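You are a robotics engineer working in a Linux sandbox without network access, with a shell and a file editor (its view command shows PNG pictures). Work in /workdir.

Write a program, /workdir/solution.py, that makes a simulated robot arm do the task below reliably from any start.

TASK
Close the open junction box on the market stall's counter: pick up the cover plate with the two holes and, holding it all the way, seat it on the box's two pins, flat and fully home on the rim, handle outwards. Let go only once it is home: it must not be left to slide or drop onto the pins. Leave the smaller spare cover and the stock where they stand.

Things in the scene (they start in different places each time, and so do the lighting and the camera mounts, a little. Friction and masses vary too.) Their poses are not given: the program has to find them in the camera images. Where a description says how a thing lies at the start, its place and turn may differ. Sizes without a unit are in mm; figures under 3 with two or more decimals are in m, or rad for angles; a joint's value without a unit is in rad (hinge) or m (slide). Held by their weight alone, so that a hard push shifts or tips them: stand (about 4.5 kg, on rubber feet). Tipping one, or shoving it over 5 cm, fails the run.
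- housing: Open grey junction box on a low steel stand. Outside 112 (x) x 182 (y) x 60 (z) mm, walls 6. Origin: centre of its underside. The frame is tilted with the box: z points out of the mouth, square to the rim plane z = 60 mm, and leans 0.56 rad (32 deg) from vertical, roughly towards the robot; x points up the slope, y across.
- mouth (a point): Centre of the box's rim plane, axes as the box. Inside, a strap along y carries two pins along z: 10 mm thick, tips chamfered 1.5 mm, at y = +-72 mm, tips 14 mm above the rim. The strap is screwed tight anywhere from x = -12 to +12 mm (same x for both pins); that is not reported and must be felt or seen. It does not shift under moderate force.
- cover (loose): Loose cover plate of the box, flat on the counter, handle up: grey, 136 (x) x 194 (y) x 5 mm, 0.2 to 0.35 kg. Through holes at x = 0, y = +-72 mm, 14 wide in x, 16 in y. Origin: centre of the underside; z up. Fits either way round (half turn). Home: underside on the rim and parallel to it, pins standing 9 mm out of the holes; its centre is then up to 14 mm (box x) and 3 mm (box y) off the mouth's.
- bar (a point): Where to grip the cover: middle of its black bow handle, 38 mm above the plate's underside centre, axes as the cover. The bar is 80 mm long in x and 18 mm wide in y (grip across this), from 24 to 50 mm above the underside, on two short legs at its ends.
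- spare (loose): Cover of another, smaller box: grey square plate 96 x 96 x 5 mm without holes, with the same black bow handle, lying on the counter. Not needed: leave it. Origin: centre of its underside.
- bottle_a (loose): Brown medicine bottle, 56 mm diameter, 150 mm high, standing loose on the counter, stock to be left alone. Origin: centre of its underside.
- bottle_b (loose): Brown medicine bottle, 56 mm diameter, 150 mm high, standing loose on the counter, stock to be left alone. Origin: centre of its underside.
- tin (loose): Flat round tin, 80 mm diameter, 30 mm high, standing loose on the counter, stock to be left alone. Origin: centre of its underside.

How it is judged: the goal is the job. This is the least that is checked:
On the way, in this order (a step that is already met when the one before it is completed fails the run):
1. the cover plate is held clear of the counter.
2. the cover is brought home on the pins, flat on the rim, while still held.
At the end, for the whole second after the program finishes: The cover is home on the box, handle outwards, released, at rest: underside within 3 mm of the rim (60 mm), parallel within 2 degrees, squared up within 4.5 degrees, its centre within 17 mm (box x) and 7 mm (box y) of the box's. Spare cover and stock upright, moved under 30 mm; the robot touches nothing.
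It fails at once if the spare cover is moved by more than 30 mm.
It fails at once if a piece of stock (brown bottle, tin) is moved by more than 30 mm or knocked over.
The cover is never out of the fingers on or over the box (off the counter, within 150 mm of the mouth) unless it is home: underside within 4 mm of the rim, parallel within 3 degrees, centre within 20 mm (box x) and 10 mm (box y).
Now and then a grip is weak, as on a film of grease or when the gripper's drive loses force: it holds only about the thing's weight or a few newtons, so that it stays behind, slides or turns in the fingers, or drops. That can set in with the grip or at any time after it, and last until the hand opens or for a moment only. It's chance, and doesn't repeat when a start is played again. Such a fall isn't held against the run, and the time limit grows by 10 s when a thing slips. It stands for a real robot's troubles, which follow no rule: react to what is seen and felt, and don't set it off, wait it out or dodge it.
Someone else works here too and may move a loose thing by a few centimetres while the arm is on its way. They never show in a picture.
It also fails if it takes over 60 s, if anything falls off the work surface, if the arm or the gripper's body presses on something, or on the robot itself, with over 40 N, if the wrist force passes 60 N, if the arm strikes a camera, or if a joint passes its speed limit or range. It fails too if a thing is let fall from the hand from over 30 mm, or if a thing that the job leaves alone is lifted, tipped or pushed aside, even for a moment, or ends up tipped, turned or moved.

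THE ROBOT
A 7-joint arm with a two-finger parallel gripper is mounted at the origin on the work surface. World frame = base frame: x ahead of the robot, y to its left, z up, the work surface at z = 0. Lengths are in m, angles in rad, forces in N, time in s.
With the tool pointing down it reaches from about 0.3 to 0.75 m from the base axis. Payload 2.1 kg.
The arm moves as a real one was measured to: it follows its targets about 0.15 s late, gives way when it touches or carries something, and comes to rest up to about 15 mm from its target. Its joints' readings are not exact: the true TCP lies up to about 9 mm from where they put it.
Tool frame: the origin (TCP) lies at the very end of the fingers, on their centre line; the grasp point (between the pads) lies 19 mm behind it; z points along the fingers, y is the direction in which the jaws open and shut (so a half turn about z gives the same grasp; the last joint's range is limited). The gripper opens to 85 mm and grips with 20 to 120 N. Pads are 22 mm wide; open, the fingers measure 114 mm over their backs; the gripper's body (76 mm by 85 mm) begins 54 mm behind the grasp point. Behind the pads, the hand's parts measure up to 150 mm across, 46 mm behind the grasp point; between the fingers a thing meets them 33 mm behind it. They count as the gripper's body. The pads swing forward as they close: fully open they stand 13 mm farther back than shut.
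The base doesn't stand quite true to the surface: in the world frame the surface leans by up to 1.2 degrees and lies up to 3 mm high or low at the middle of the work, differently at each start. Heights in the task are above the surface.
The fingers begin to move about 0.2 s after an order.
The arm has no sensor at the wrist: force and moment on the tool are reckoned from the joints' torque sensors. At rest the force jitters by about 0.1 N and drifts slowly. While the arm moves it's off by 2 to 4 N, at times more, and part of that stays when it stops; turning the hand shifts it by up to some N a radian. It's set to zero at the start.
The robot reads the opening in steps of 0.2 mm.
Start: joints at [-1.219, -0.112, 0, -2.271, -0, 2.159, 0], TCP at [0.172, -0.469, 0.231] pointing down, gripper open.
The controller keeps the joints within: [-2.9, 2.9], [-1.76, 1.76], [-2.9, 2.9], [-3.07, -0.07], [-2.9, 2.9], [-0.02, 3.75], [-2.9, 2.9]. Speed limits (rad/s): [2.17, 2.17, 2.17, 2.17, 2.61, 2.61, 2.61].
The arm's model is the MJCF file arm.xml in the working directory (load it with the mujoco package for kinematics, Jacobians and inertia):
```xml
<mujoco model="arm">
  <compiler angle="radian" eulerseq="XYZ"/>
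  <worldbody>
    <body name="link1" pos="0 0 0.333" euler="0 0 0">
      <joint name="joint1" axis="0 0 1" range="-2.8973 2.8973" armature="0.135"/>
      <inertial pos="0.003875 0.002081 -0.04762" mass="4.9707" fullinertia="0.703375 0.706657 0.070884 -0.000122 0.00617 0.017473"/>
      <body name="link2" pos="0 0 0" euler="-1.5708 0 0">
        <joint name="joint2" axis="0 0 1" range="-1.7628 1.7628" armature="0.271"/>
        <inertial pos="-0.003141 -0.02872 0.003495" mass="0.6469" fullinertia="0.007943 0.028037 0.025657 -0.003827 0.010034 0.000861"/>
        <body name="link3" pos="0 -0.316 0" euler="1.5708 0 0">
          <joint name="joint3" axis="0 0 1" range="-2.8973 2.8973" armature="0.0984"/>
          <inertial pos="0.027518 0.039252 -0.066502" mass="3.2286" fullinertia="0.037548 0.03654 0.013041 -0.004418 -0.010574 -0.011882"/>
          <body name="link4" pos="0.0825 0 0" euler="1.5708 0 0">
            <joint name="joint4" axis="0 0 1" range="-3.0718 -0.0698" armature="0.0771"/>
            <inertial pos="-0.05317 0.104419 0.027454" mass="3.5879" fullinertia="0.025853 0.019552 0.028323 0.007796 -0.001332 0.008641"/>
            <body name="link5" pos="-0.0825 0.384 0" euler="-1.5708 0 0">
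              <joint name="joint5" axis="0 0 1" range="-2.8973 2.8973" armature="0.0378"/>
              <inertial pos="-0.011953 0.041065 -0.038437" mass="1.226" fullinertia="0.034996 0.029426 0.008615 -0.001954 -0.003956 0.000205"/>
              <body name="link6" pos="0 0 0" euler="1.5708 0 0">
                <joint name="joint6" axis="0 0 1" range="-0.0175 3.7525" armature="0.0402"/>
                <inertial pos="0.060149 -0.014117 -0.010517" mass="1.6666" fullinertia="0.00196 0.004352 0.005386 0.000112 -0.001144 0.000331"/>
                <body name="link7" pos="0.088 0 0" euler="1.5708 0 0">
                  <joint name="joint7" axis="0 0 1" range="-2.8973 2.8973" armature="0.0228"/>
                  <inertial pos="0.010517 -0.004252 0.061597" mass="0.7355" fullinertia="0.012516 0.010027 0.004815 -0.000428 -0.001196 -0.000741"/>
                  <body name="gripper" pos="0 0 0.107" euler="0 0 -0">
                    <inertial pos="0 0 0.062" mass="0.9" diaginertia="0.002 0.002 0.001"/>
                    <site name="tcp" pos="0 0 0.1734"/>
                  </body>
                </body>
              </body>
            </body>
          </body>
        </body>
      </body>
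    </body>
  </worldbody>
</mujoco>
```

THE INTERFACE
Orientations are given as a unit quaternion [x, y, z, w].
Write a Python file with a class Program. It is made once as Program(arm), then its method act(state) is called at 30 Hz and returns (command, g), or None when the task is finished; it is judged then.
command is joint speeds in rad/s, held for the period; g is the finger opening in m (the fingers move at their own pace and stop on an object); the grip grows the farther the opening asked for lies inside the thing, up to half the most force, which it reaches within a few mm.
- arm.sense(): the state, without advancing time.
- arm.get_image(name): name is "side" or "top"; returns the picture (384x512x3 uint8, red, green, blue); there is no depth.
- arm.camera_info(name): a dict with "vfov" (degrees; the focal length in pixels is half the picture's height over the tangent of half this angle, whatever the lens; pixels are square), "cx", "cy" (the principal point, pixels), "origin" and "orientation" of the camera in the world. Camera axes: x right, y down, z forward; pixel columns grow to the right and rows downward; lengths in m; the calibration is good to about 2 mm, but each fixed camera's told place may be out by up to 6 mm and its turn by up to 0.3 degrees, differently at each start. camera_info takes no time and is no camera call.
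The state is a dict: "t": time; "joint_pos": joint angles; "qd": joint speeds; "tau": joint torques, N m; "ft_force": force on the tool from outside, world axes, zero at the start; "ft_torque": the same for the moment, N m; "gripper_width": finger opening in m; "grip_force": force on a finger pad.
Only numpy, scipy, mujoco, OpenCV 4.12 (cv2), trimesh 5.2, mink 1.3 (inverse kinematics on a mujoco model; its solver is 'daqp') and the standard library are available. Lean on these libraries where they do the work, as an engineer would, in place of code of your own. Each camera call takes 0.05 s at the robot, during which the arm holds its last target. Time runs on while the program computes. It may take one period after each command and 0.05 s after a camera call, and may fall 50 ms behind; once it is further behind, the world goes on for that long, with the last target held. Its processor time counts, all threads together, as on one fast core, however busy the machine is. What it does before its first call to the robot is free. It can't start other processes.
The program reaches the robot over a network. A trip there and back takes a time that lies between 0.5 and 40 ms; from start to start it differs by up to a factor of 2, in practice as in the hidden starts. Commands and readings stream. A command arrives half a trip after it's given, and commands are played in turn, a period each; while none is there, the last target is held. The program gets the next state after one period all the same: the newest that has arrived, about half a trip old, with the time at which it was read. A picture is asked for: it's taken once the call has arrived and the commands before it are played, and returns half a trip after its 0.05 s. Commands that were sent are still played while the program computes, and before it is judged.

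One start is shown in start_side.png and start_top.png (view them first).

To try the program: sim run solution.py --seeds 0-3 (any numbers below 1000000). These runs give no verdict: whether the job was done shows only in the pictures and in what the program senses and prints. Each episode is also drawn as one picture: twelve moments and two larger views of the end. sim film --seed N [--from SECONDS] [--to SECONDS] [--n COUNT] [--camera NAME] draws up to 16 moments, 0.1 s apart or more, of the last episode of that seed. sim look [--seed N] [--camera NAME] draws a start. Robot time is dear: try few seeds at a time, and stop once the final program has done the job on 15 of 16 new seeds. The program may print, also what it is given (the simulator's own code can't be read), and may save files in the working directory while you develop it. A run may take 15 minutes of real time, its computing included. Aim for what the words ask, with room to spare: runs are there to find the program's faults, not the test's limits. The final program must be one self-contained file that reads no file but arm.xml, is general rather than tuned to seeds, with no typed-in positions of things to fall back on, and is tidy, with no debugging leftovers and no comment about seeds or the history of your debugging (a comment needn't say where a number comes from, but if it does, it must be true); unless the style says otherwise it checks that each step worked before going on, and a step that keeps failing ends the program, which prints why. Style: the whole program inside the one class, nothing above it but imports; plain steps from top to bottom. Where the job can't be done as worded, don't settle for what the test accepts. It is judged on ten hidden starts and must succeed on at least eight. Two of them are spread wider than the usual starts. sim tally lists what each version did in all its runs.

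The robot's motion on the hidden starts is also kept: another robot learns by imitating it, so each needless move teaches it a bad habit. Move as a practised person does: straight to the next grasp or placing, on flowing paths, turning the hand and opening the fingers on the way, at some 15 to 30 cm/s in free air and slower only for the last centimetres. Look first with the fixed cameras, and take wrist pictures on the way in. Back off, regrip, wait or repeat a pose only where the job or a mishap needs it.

View /workdir/start_side.png

View /workdir/start_top.png

```bash
cd /workdir; ls -la; sim --help; sim run --help; sim look --help; sim film --help; nproc; python -V
```

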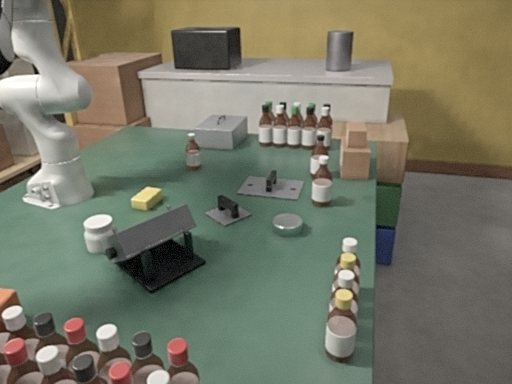

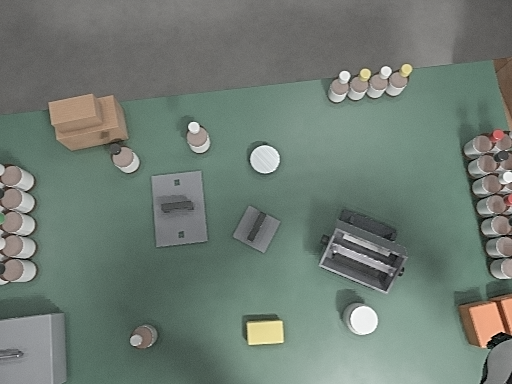

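```text
total 556
drwxr-xr-x  3 agent agent   4096 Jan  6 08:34 .
drwxr-xr-x 23 root  root    4096 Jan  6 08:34 ..
-rw-r--r--  1 agent agent   2535 Jan  1  1970 arm.xml
drwxr-xr-x  2 agent agent   4096 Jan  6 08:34 pics
-rw-r--r--  1 agent agent 277735 Jan  1  1970 start_side.png
-rw-r--r--  1 agent agent 272766 Jan  1  1970 start_top.png
usage: sim [-h] {run,look,film,tally} ...

positional arguments:
  {run,look,film,tally}

options:
  -h, --help            show this help message and exit
usage: sim run [-h] [--seeds SEEDS] [--film] program

positional arguments:
  program

options:
  -h, --help     show this help message and exit
  --seeds SEEDS
  --film
usage: sim look [-h] [--seed SEED] [--camera CAMERA]

options:
  -h, --help       show this help message and exit
  --seed SEED
  --camera CAMERA
usage: sim film [-h] [--seed SEED] [--from START] [--to STOP] [--n N]
                [--camera CAMERA]

options:
  -h, --help       show this help message and exit
  --seed SEED
  --from START
  --to STOP
  --n N
  --camera CAMERA
4
Python 3.13.15
```

```bash
cd /workdir; mkdir -p data; cat > grab.py <<'E'
import numpy as np, pickle, time, os
class Program:
    def __init__(s, arm):
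        s.arm=arm
    def act(s, st):
        d={'st':st}
        for n in ('top','side'):
            d[n]=[s.arm.get_image(n) for _ in range(2)]; d[n+'_info']=s.arm.camera_info(n)
        k=len(os.listdir('/workdir/data'))
        pickle.dump(d,open(f'/workdir/data/{time.time():.3f}.pkl','wb'))
        print(st, d['top_info'], d['side_info'])
        return None
E
sim run grab.py --seeds 0-1; ls -la data pics; sim look --seed 2; sim tally
```

```text
seed 0: ran (1.56 s)
  peaks (forces smoothed over 0.04 s; joint_speed as a share of its limit): {'wrist_N': 0.04, 'joint_speed': 0.0}
  printed:
    {'t': 0.0, 'joint_pos': array([-1.21900102e+00, -1.08884394e-01,  2.34642330e-06, -2.27023529e+00,
           -1.13262117e-07,  2.15923389e+00,  2.24543533e-06]), 'qd': array([-0.00106203,  0.0001691 , -0.00109064,  0.00036049,  0.00051826,
            0.00180579, -0.00014938]), 'tau': array([-1.47432643e-01, -2.65686795e+01, -1.93256388e-01,  2.27852986e+01,
            5.74128520e-01,  2.55730178e+00,  5.18336732e-03]), 'ft_force': array([0., 0., 0.]), 'ft_torque': array([-0.00198619, -0.00128474, -0.00298755]), 'grip_force': 0.0, 'gripper_width': 0.085491} {'vfov': 46.091865755201624, 'cx': 250.87866192968386, 'cy': 193.49925117982605, 'origin': array([ 0.38142015, -0.00699054,  1.20506269]), 'orientation': array([-0.69372084,  0.71273144, -0.06953715,  0.07700566])} {'vfov': 50.440209200977954, 'cx': 255.15466412389924, 'cy': 189.63906505456947, 'origin': array([ 0.90601887, -0.99504041,  0.55246582]), 'orientation': array([ 0.82978504,  0.12260002, -0.07232865, -0.53962449])}
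seed 1: ran (1.57 s)
  peaks (forces smoothed over 0.04 s; joint_speed as a share of its limit): {'wrist_N': 0.08, 'joint_speed': 0.0}
  printed:
    {'t': 0.0, 'joint_pos': array([-1.21899993e+00, -1.08892238e-01,  2.79487634e-07, -2.27023925e+00,
            1.55861643e-07,  2.15923747e+00, -6.21059112e-07]), 'qd': array([-0.00111504,  0.00020665,  0.00082185,  0.00146228,  0.0008863 ,
            0.00142537,  0.0002615 ]), 'tau': array([ 3.82047097e-01, -2.66563404e+01,  3.99044233e-01,  2.27966890e+01,
            6.24829353e-01,  2.56522825e+00,  2.65314792e-03]), 'ft_force': array([0., 0., 0.]), 'ft_torque': array([ 0.00294814, -0.00674522,  0.00199564]), 'grip_force': 0.0, 'gripper_width': 0.085491} {'vfov': 46.091865755201624, 'cx': 250.87866192968386, 'cy': 193.49925117982605, 'origin': array([0.38380048, 0.01834071, 1.22730816]), 'orientation': array([-0.68897981,  0.71790571, -0.06910387,  0.07171376])} {'vfov': 50.440209200977954, 'cx': 255.15466412389924, 'cy': 189.63906505456947, 'origin': array([ 0.91489714, -0.97386884,  0.57148446]), 'orientation': array([ 0.83844808,  0.10275329, -0.08971244, -0.52763458])}
2 run
data:
total 4624
drwxr-xr-x 2 agent agent    4096 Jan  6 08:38 .
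drwxr-xr-x 4 agent agent    4096 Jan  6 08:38 ..
-rw-r--r-- 1 agent agent 2360515 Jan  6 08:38 1799224725.512.pkl
-rw-r--r-- 1 agent agent 2360515 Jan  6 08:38 1799224725.563.pkl

pics:
total 8
drwxr-xr-x 2 agent agent 4096 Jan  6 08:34 .
drwxr-xr-x 4 agent agent 4096 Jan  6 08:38 ..
picture: /workdir/pics/look_1.png
version 1, grab.py: 2 runs, on seeds 0-1; peak wrist force 0 N, highest fall 0 mm, largest shift of a thing to be left alone 0 mm
The program as it stands hasn't run.
```

```bash
cd /workdir; sim run grab.py --seeds 2-11 | grep -v '^ ' ; cat > v.py <<'E'
import pickle,glob,cv2,numpy as np
D=[pickle.load(open(f,'rb')) for f in sorted(glob.glob('data/*.pkl'))]
for n in ('top','side'):
    im=np.vstack([np.hstack([d[n][0] for d in D[i:i+3]]) for i in range(0,12,3)])
    cv2.imwrite(f'pics/all_{n}.png',im[...,::-1])
    cv2.imwrite(f'pics/big_{n}.png',cv2.resize(D[0][n][0][...,::-1],None,fx=3,fy=3,interpolation=cv2.INTER_CUBIC))
print(np.std(D[0]['top'][0].astype(float)-D[0]['top'][1]))
E
python v.py
```

View /workdir/pics/all_top.png

View /workdir/pics/all_side.png

View /workdir/pics/big_top.png

View /workdir/pics/big_side.png

```text
seed 2: ran (1.57 s)
seed 3: ran (1.56 s)
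seed 4: ran (1.57 s)
seed 5: ran (1.56 s)
seed 6: ran (1.58 s)
seed 7: ran (1.55 s)
seed 8: ran (1.55 s)
seed 9: ran (1.57 s)
seed 10: ran (1.56 s)
seed 11: ran (1.55 s)
10 run
2.769180947149976
```

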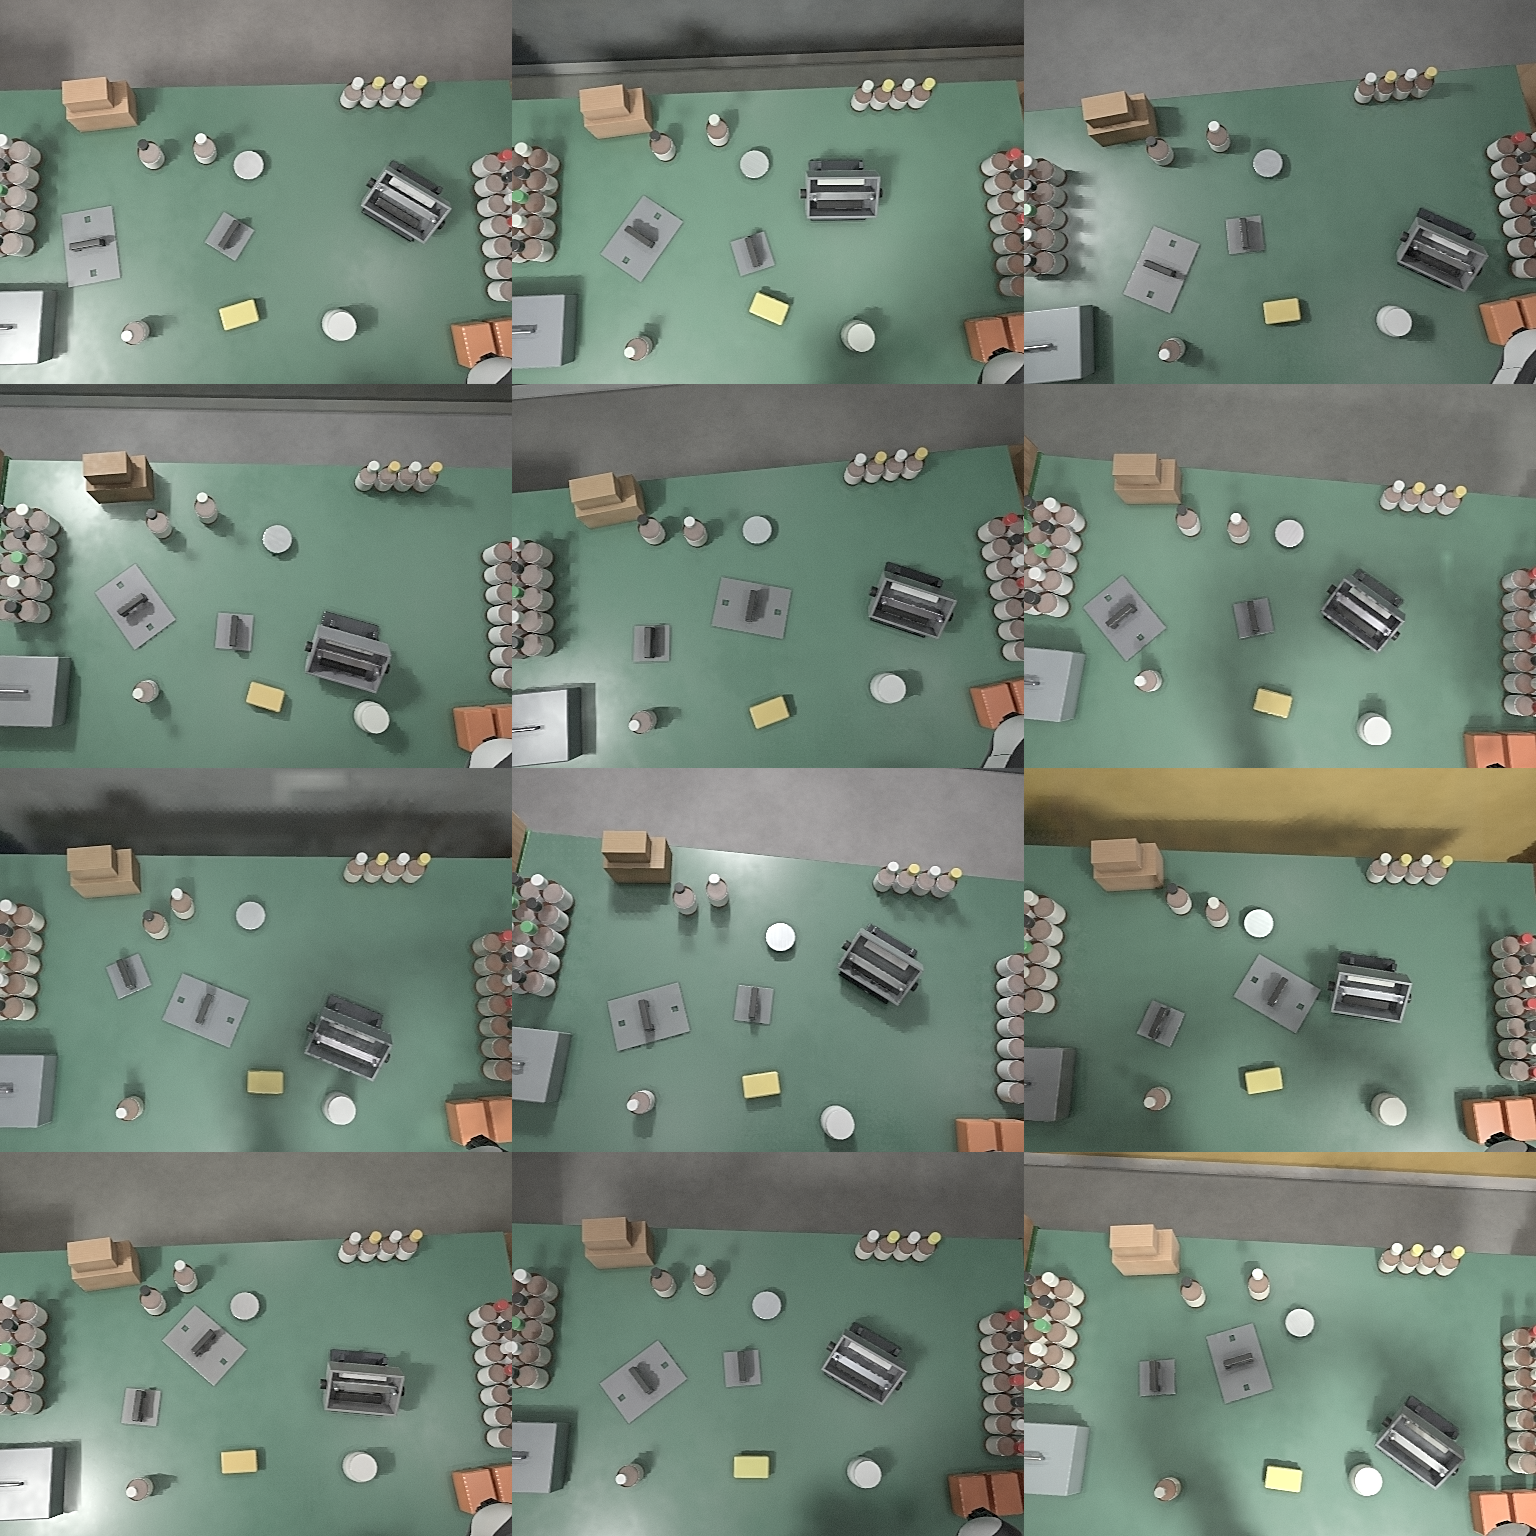

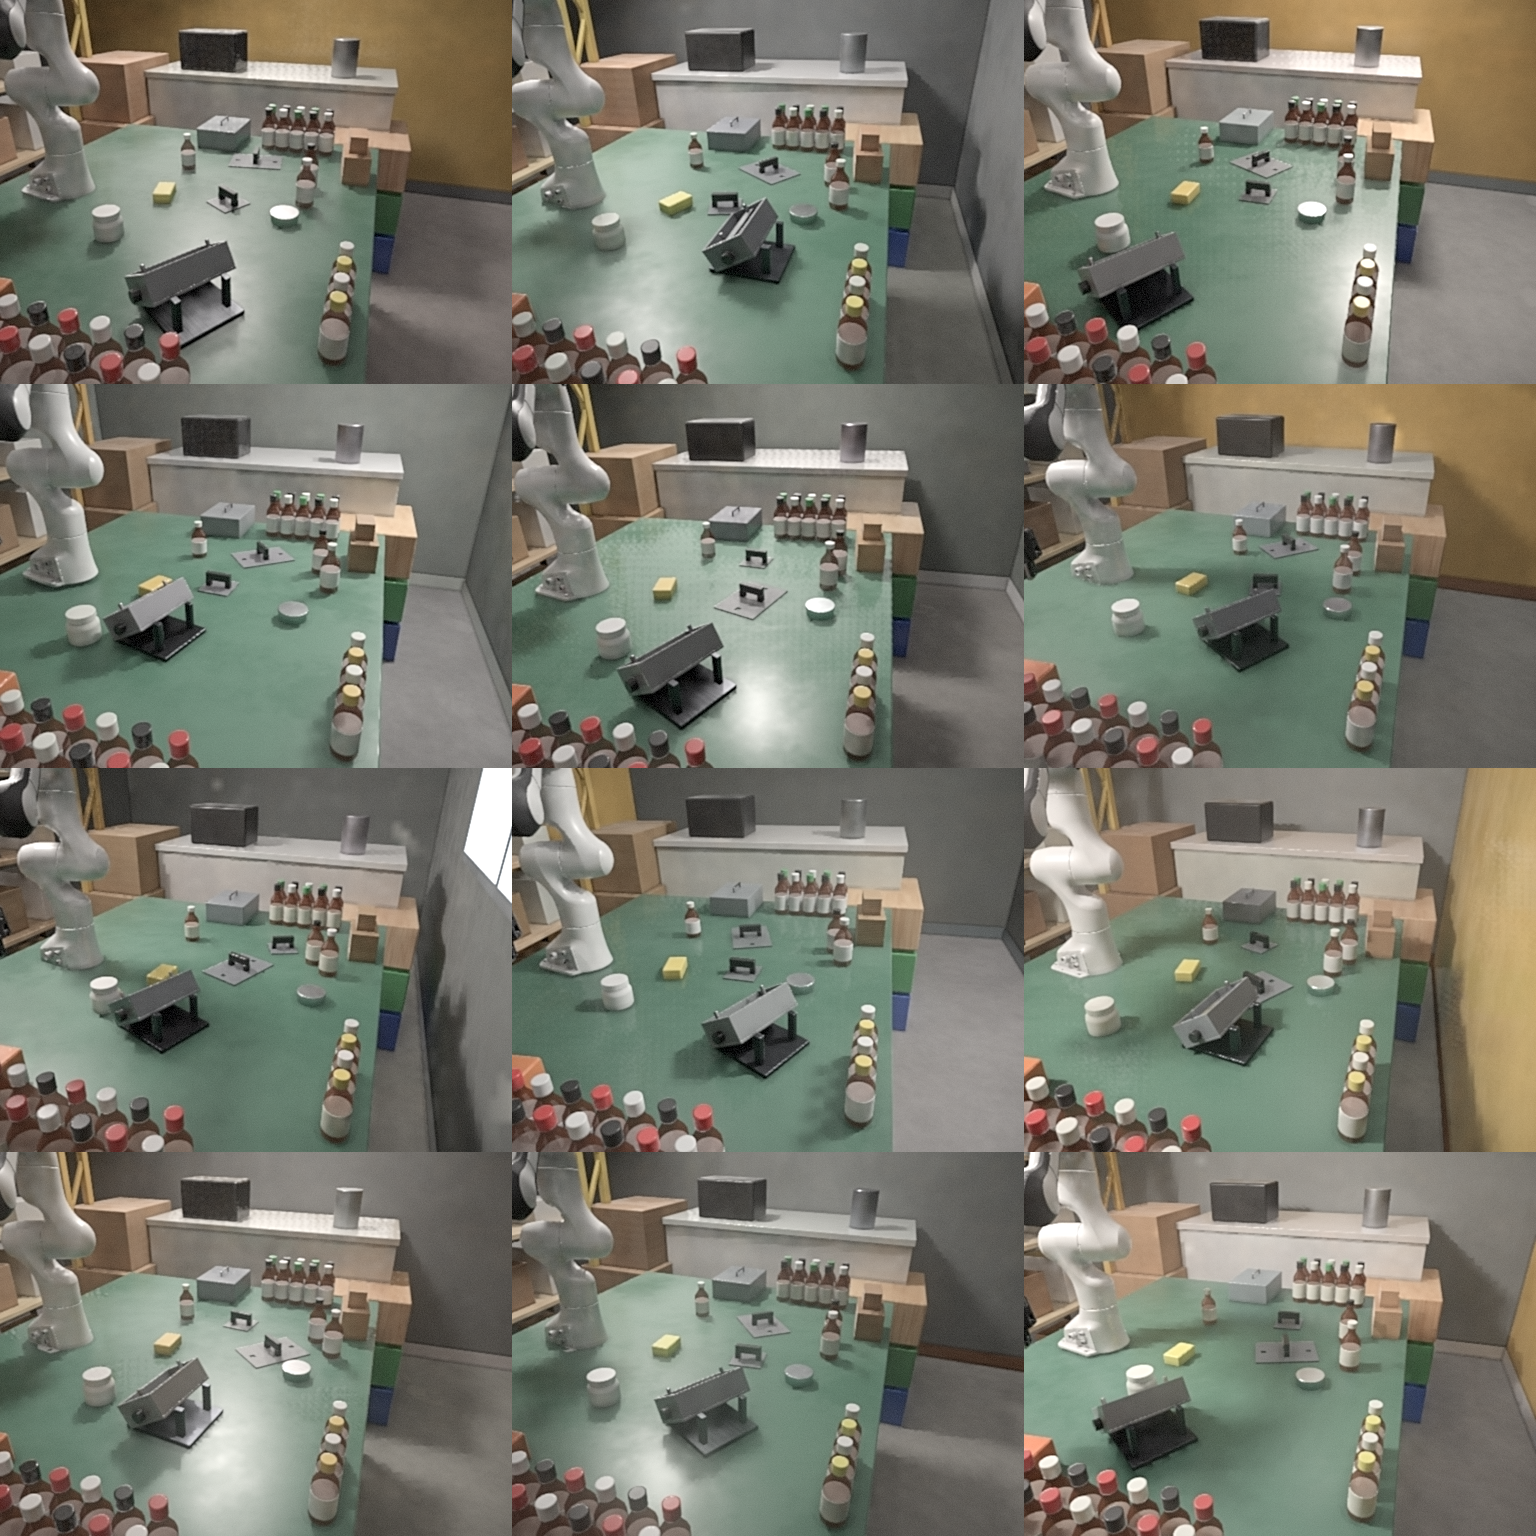

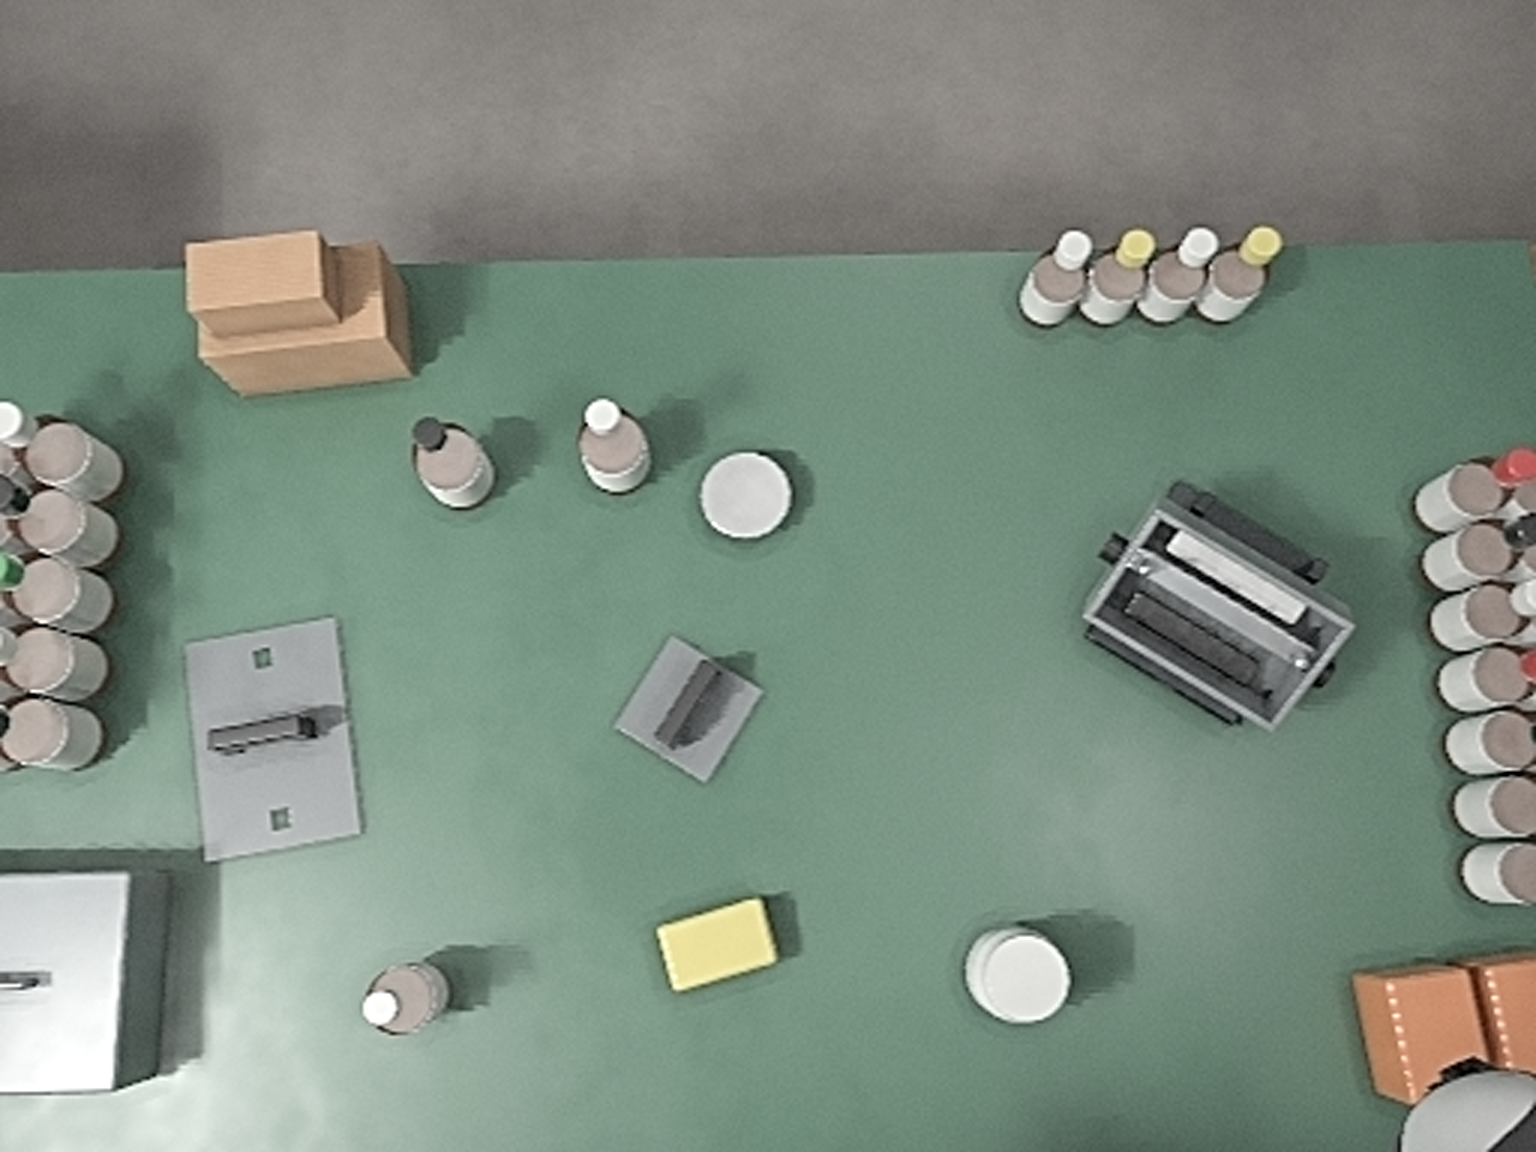

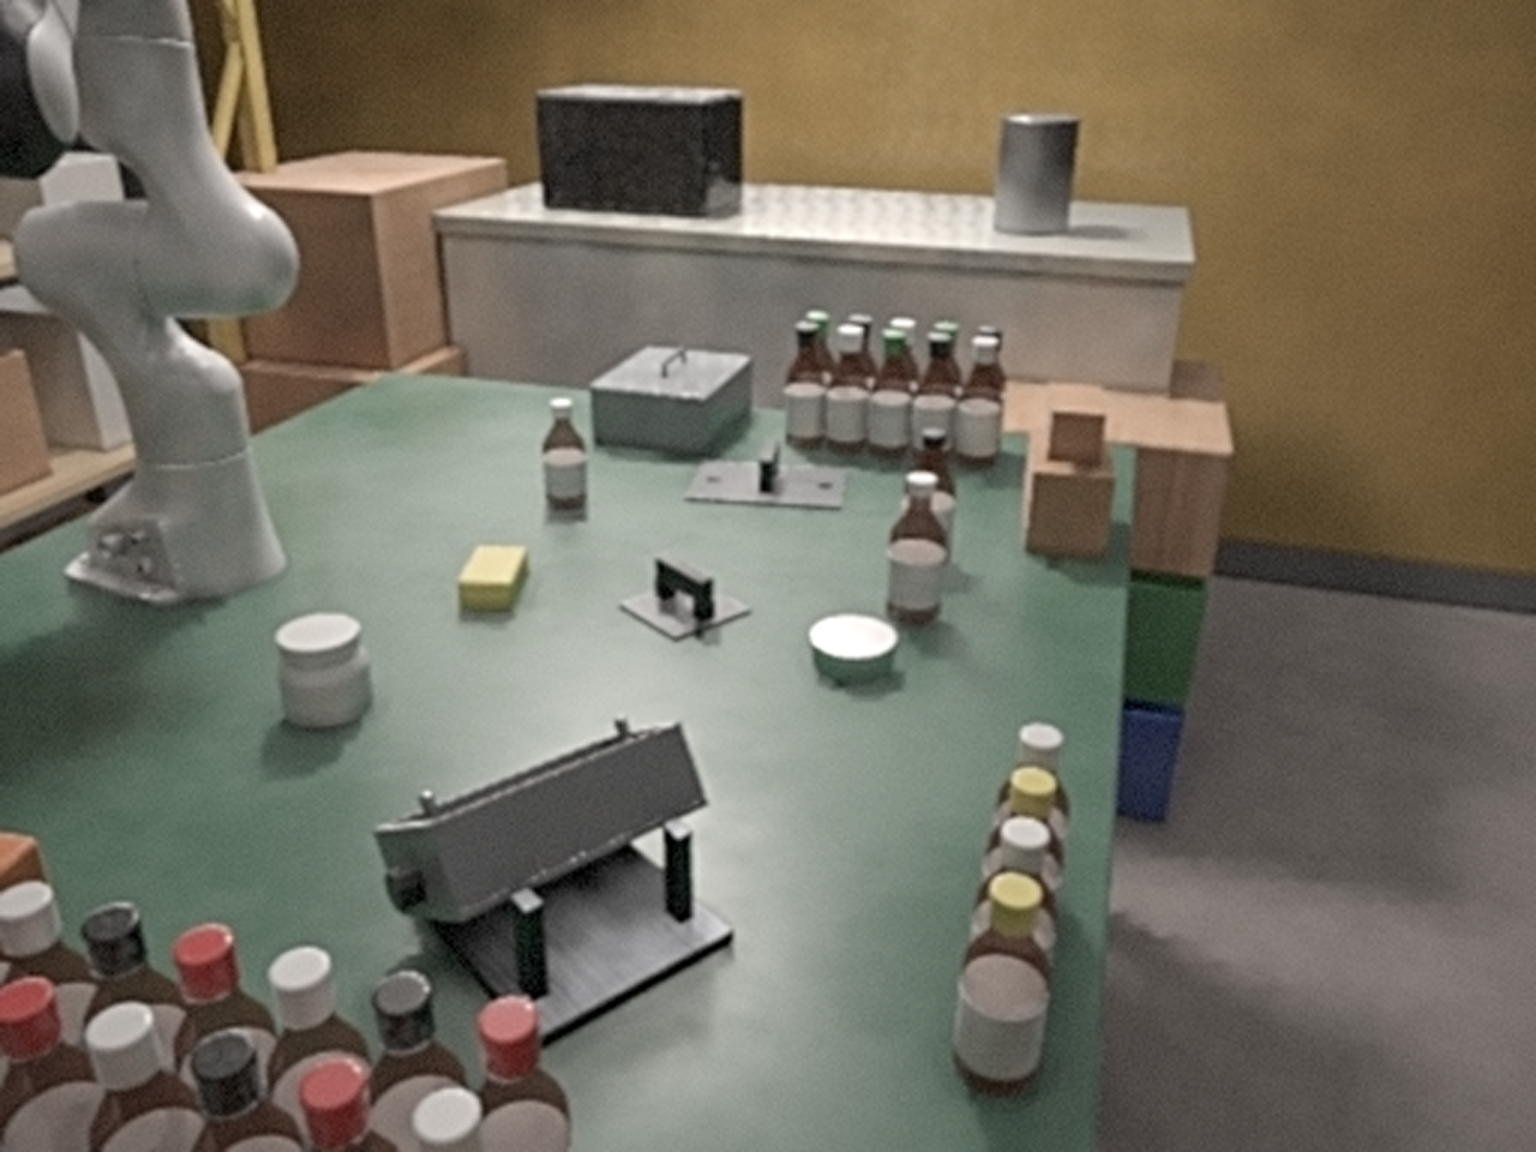

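```bash
cd /workdir; cat > v.py <<'E'
import pickle,glob,cv2,numpy as np
D=[pickle.load(open(f,'rb')) for f in sorted(glob.glob('data/*.pkl'))]
C={'top':[(405,203),(841,190),(1441,250),(348,653),(912,600),(1364,610),(348,1037),(880,965),(1371,988),(363,1382),(864,1363),(1420,1442)],
'side':[(182,285),(748,238),(1136,275),(155,618),(676,672),(1240,628),(160,1010),(755,1028),(1223,1020),(172,1400),(705,1410),(1145,1422)]}
for n in C:
    T=[]
    for d,(u,v) in zip(D,C[n]):
        u%=512;v%=384
        im=np.mean(d[n],0).astype(np.uint8)
        T.append(cv2.resize(im[v-55:v+55,u-64:u+64,::-1],None,fx=4,fy=4,interpolation=cv2.INTER_CUBIC))
    cv2.imwrite(f'pics/all_{n}.png',np.vstack([np.hstack(T[i:i+3]) for i in range(0,12,3)]))
E
python v.py
```

View /workdir/pics/all_top.png

View /workdir/pics/all_side.png

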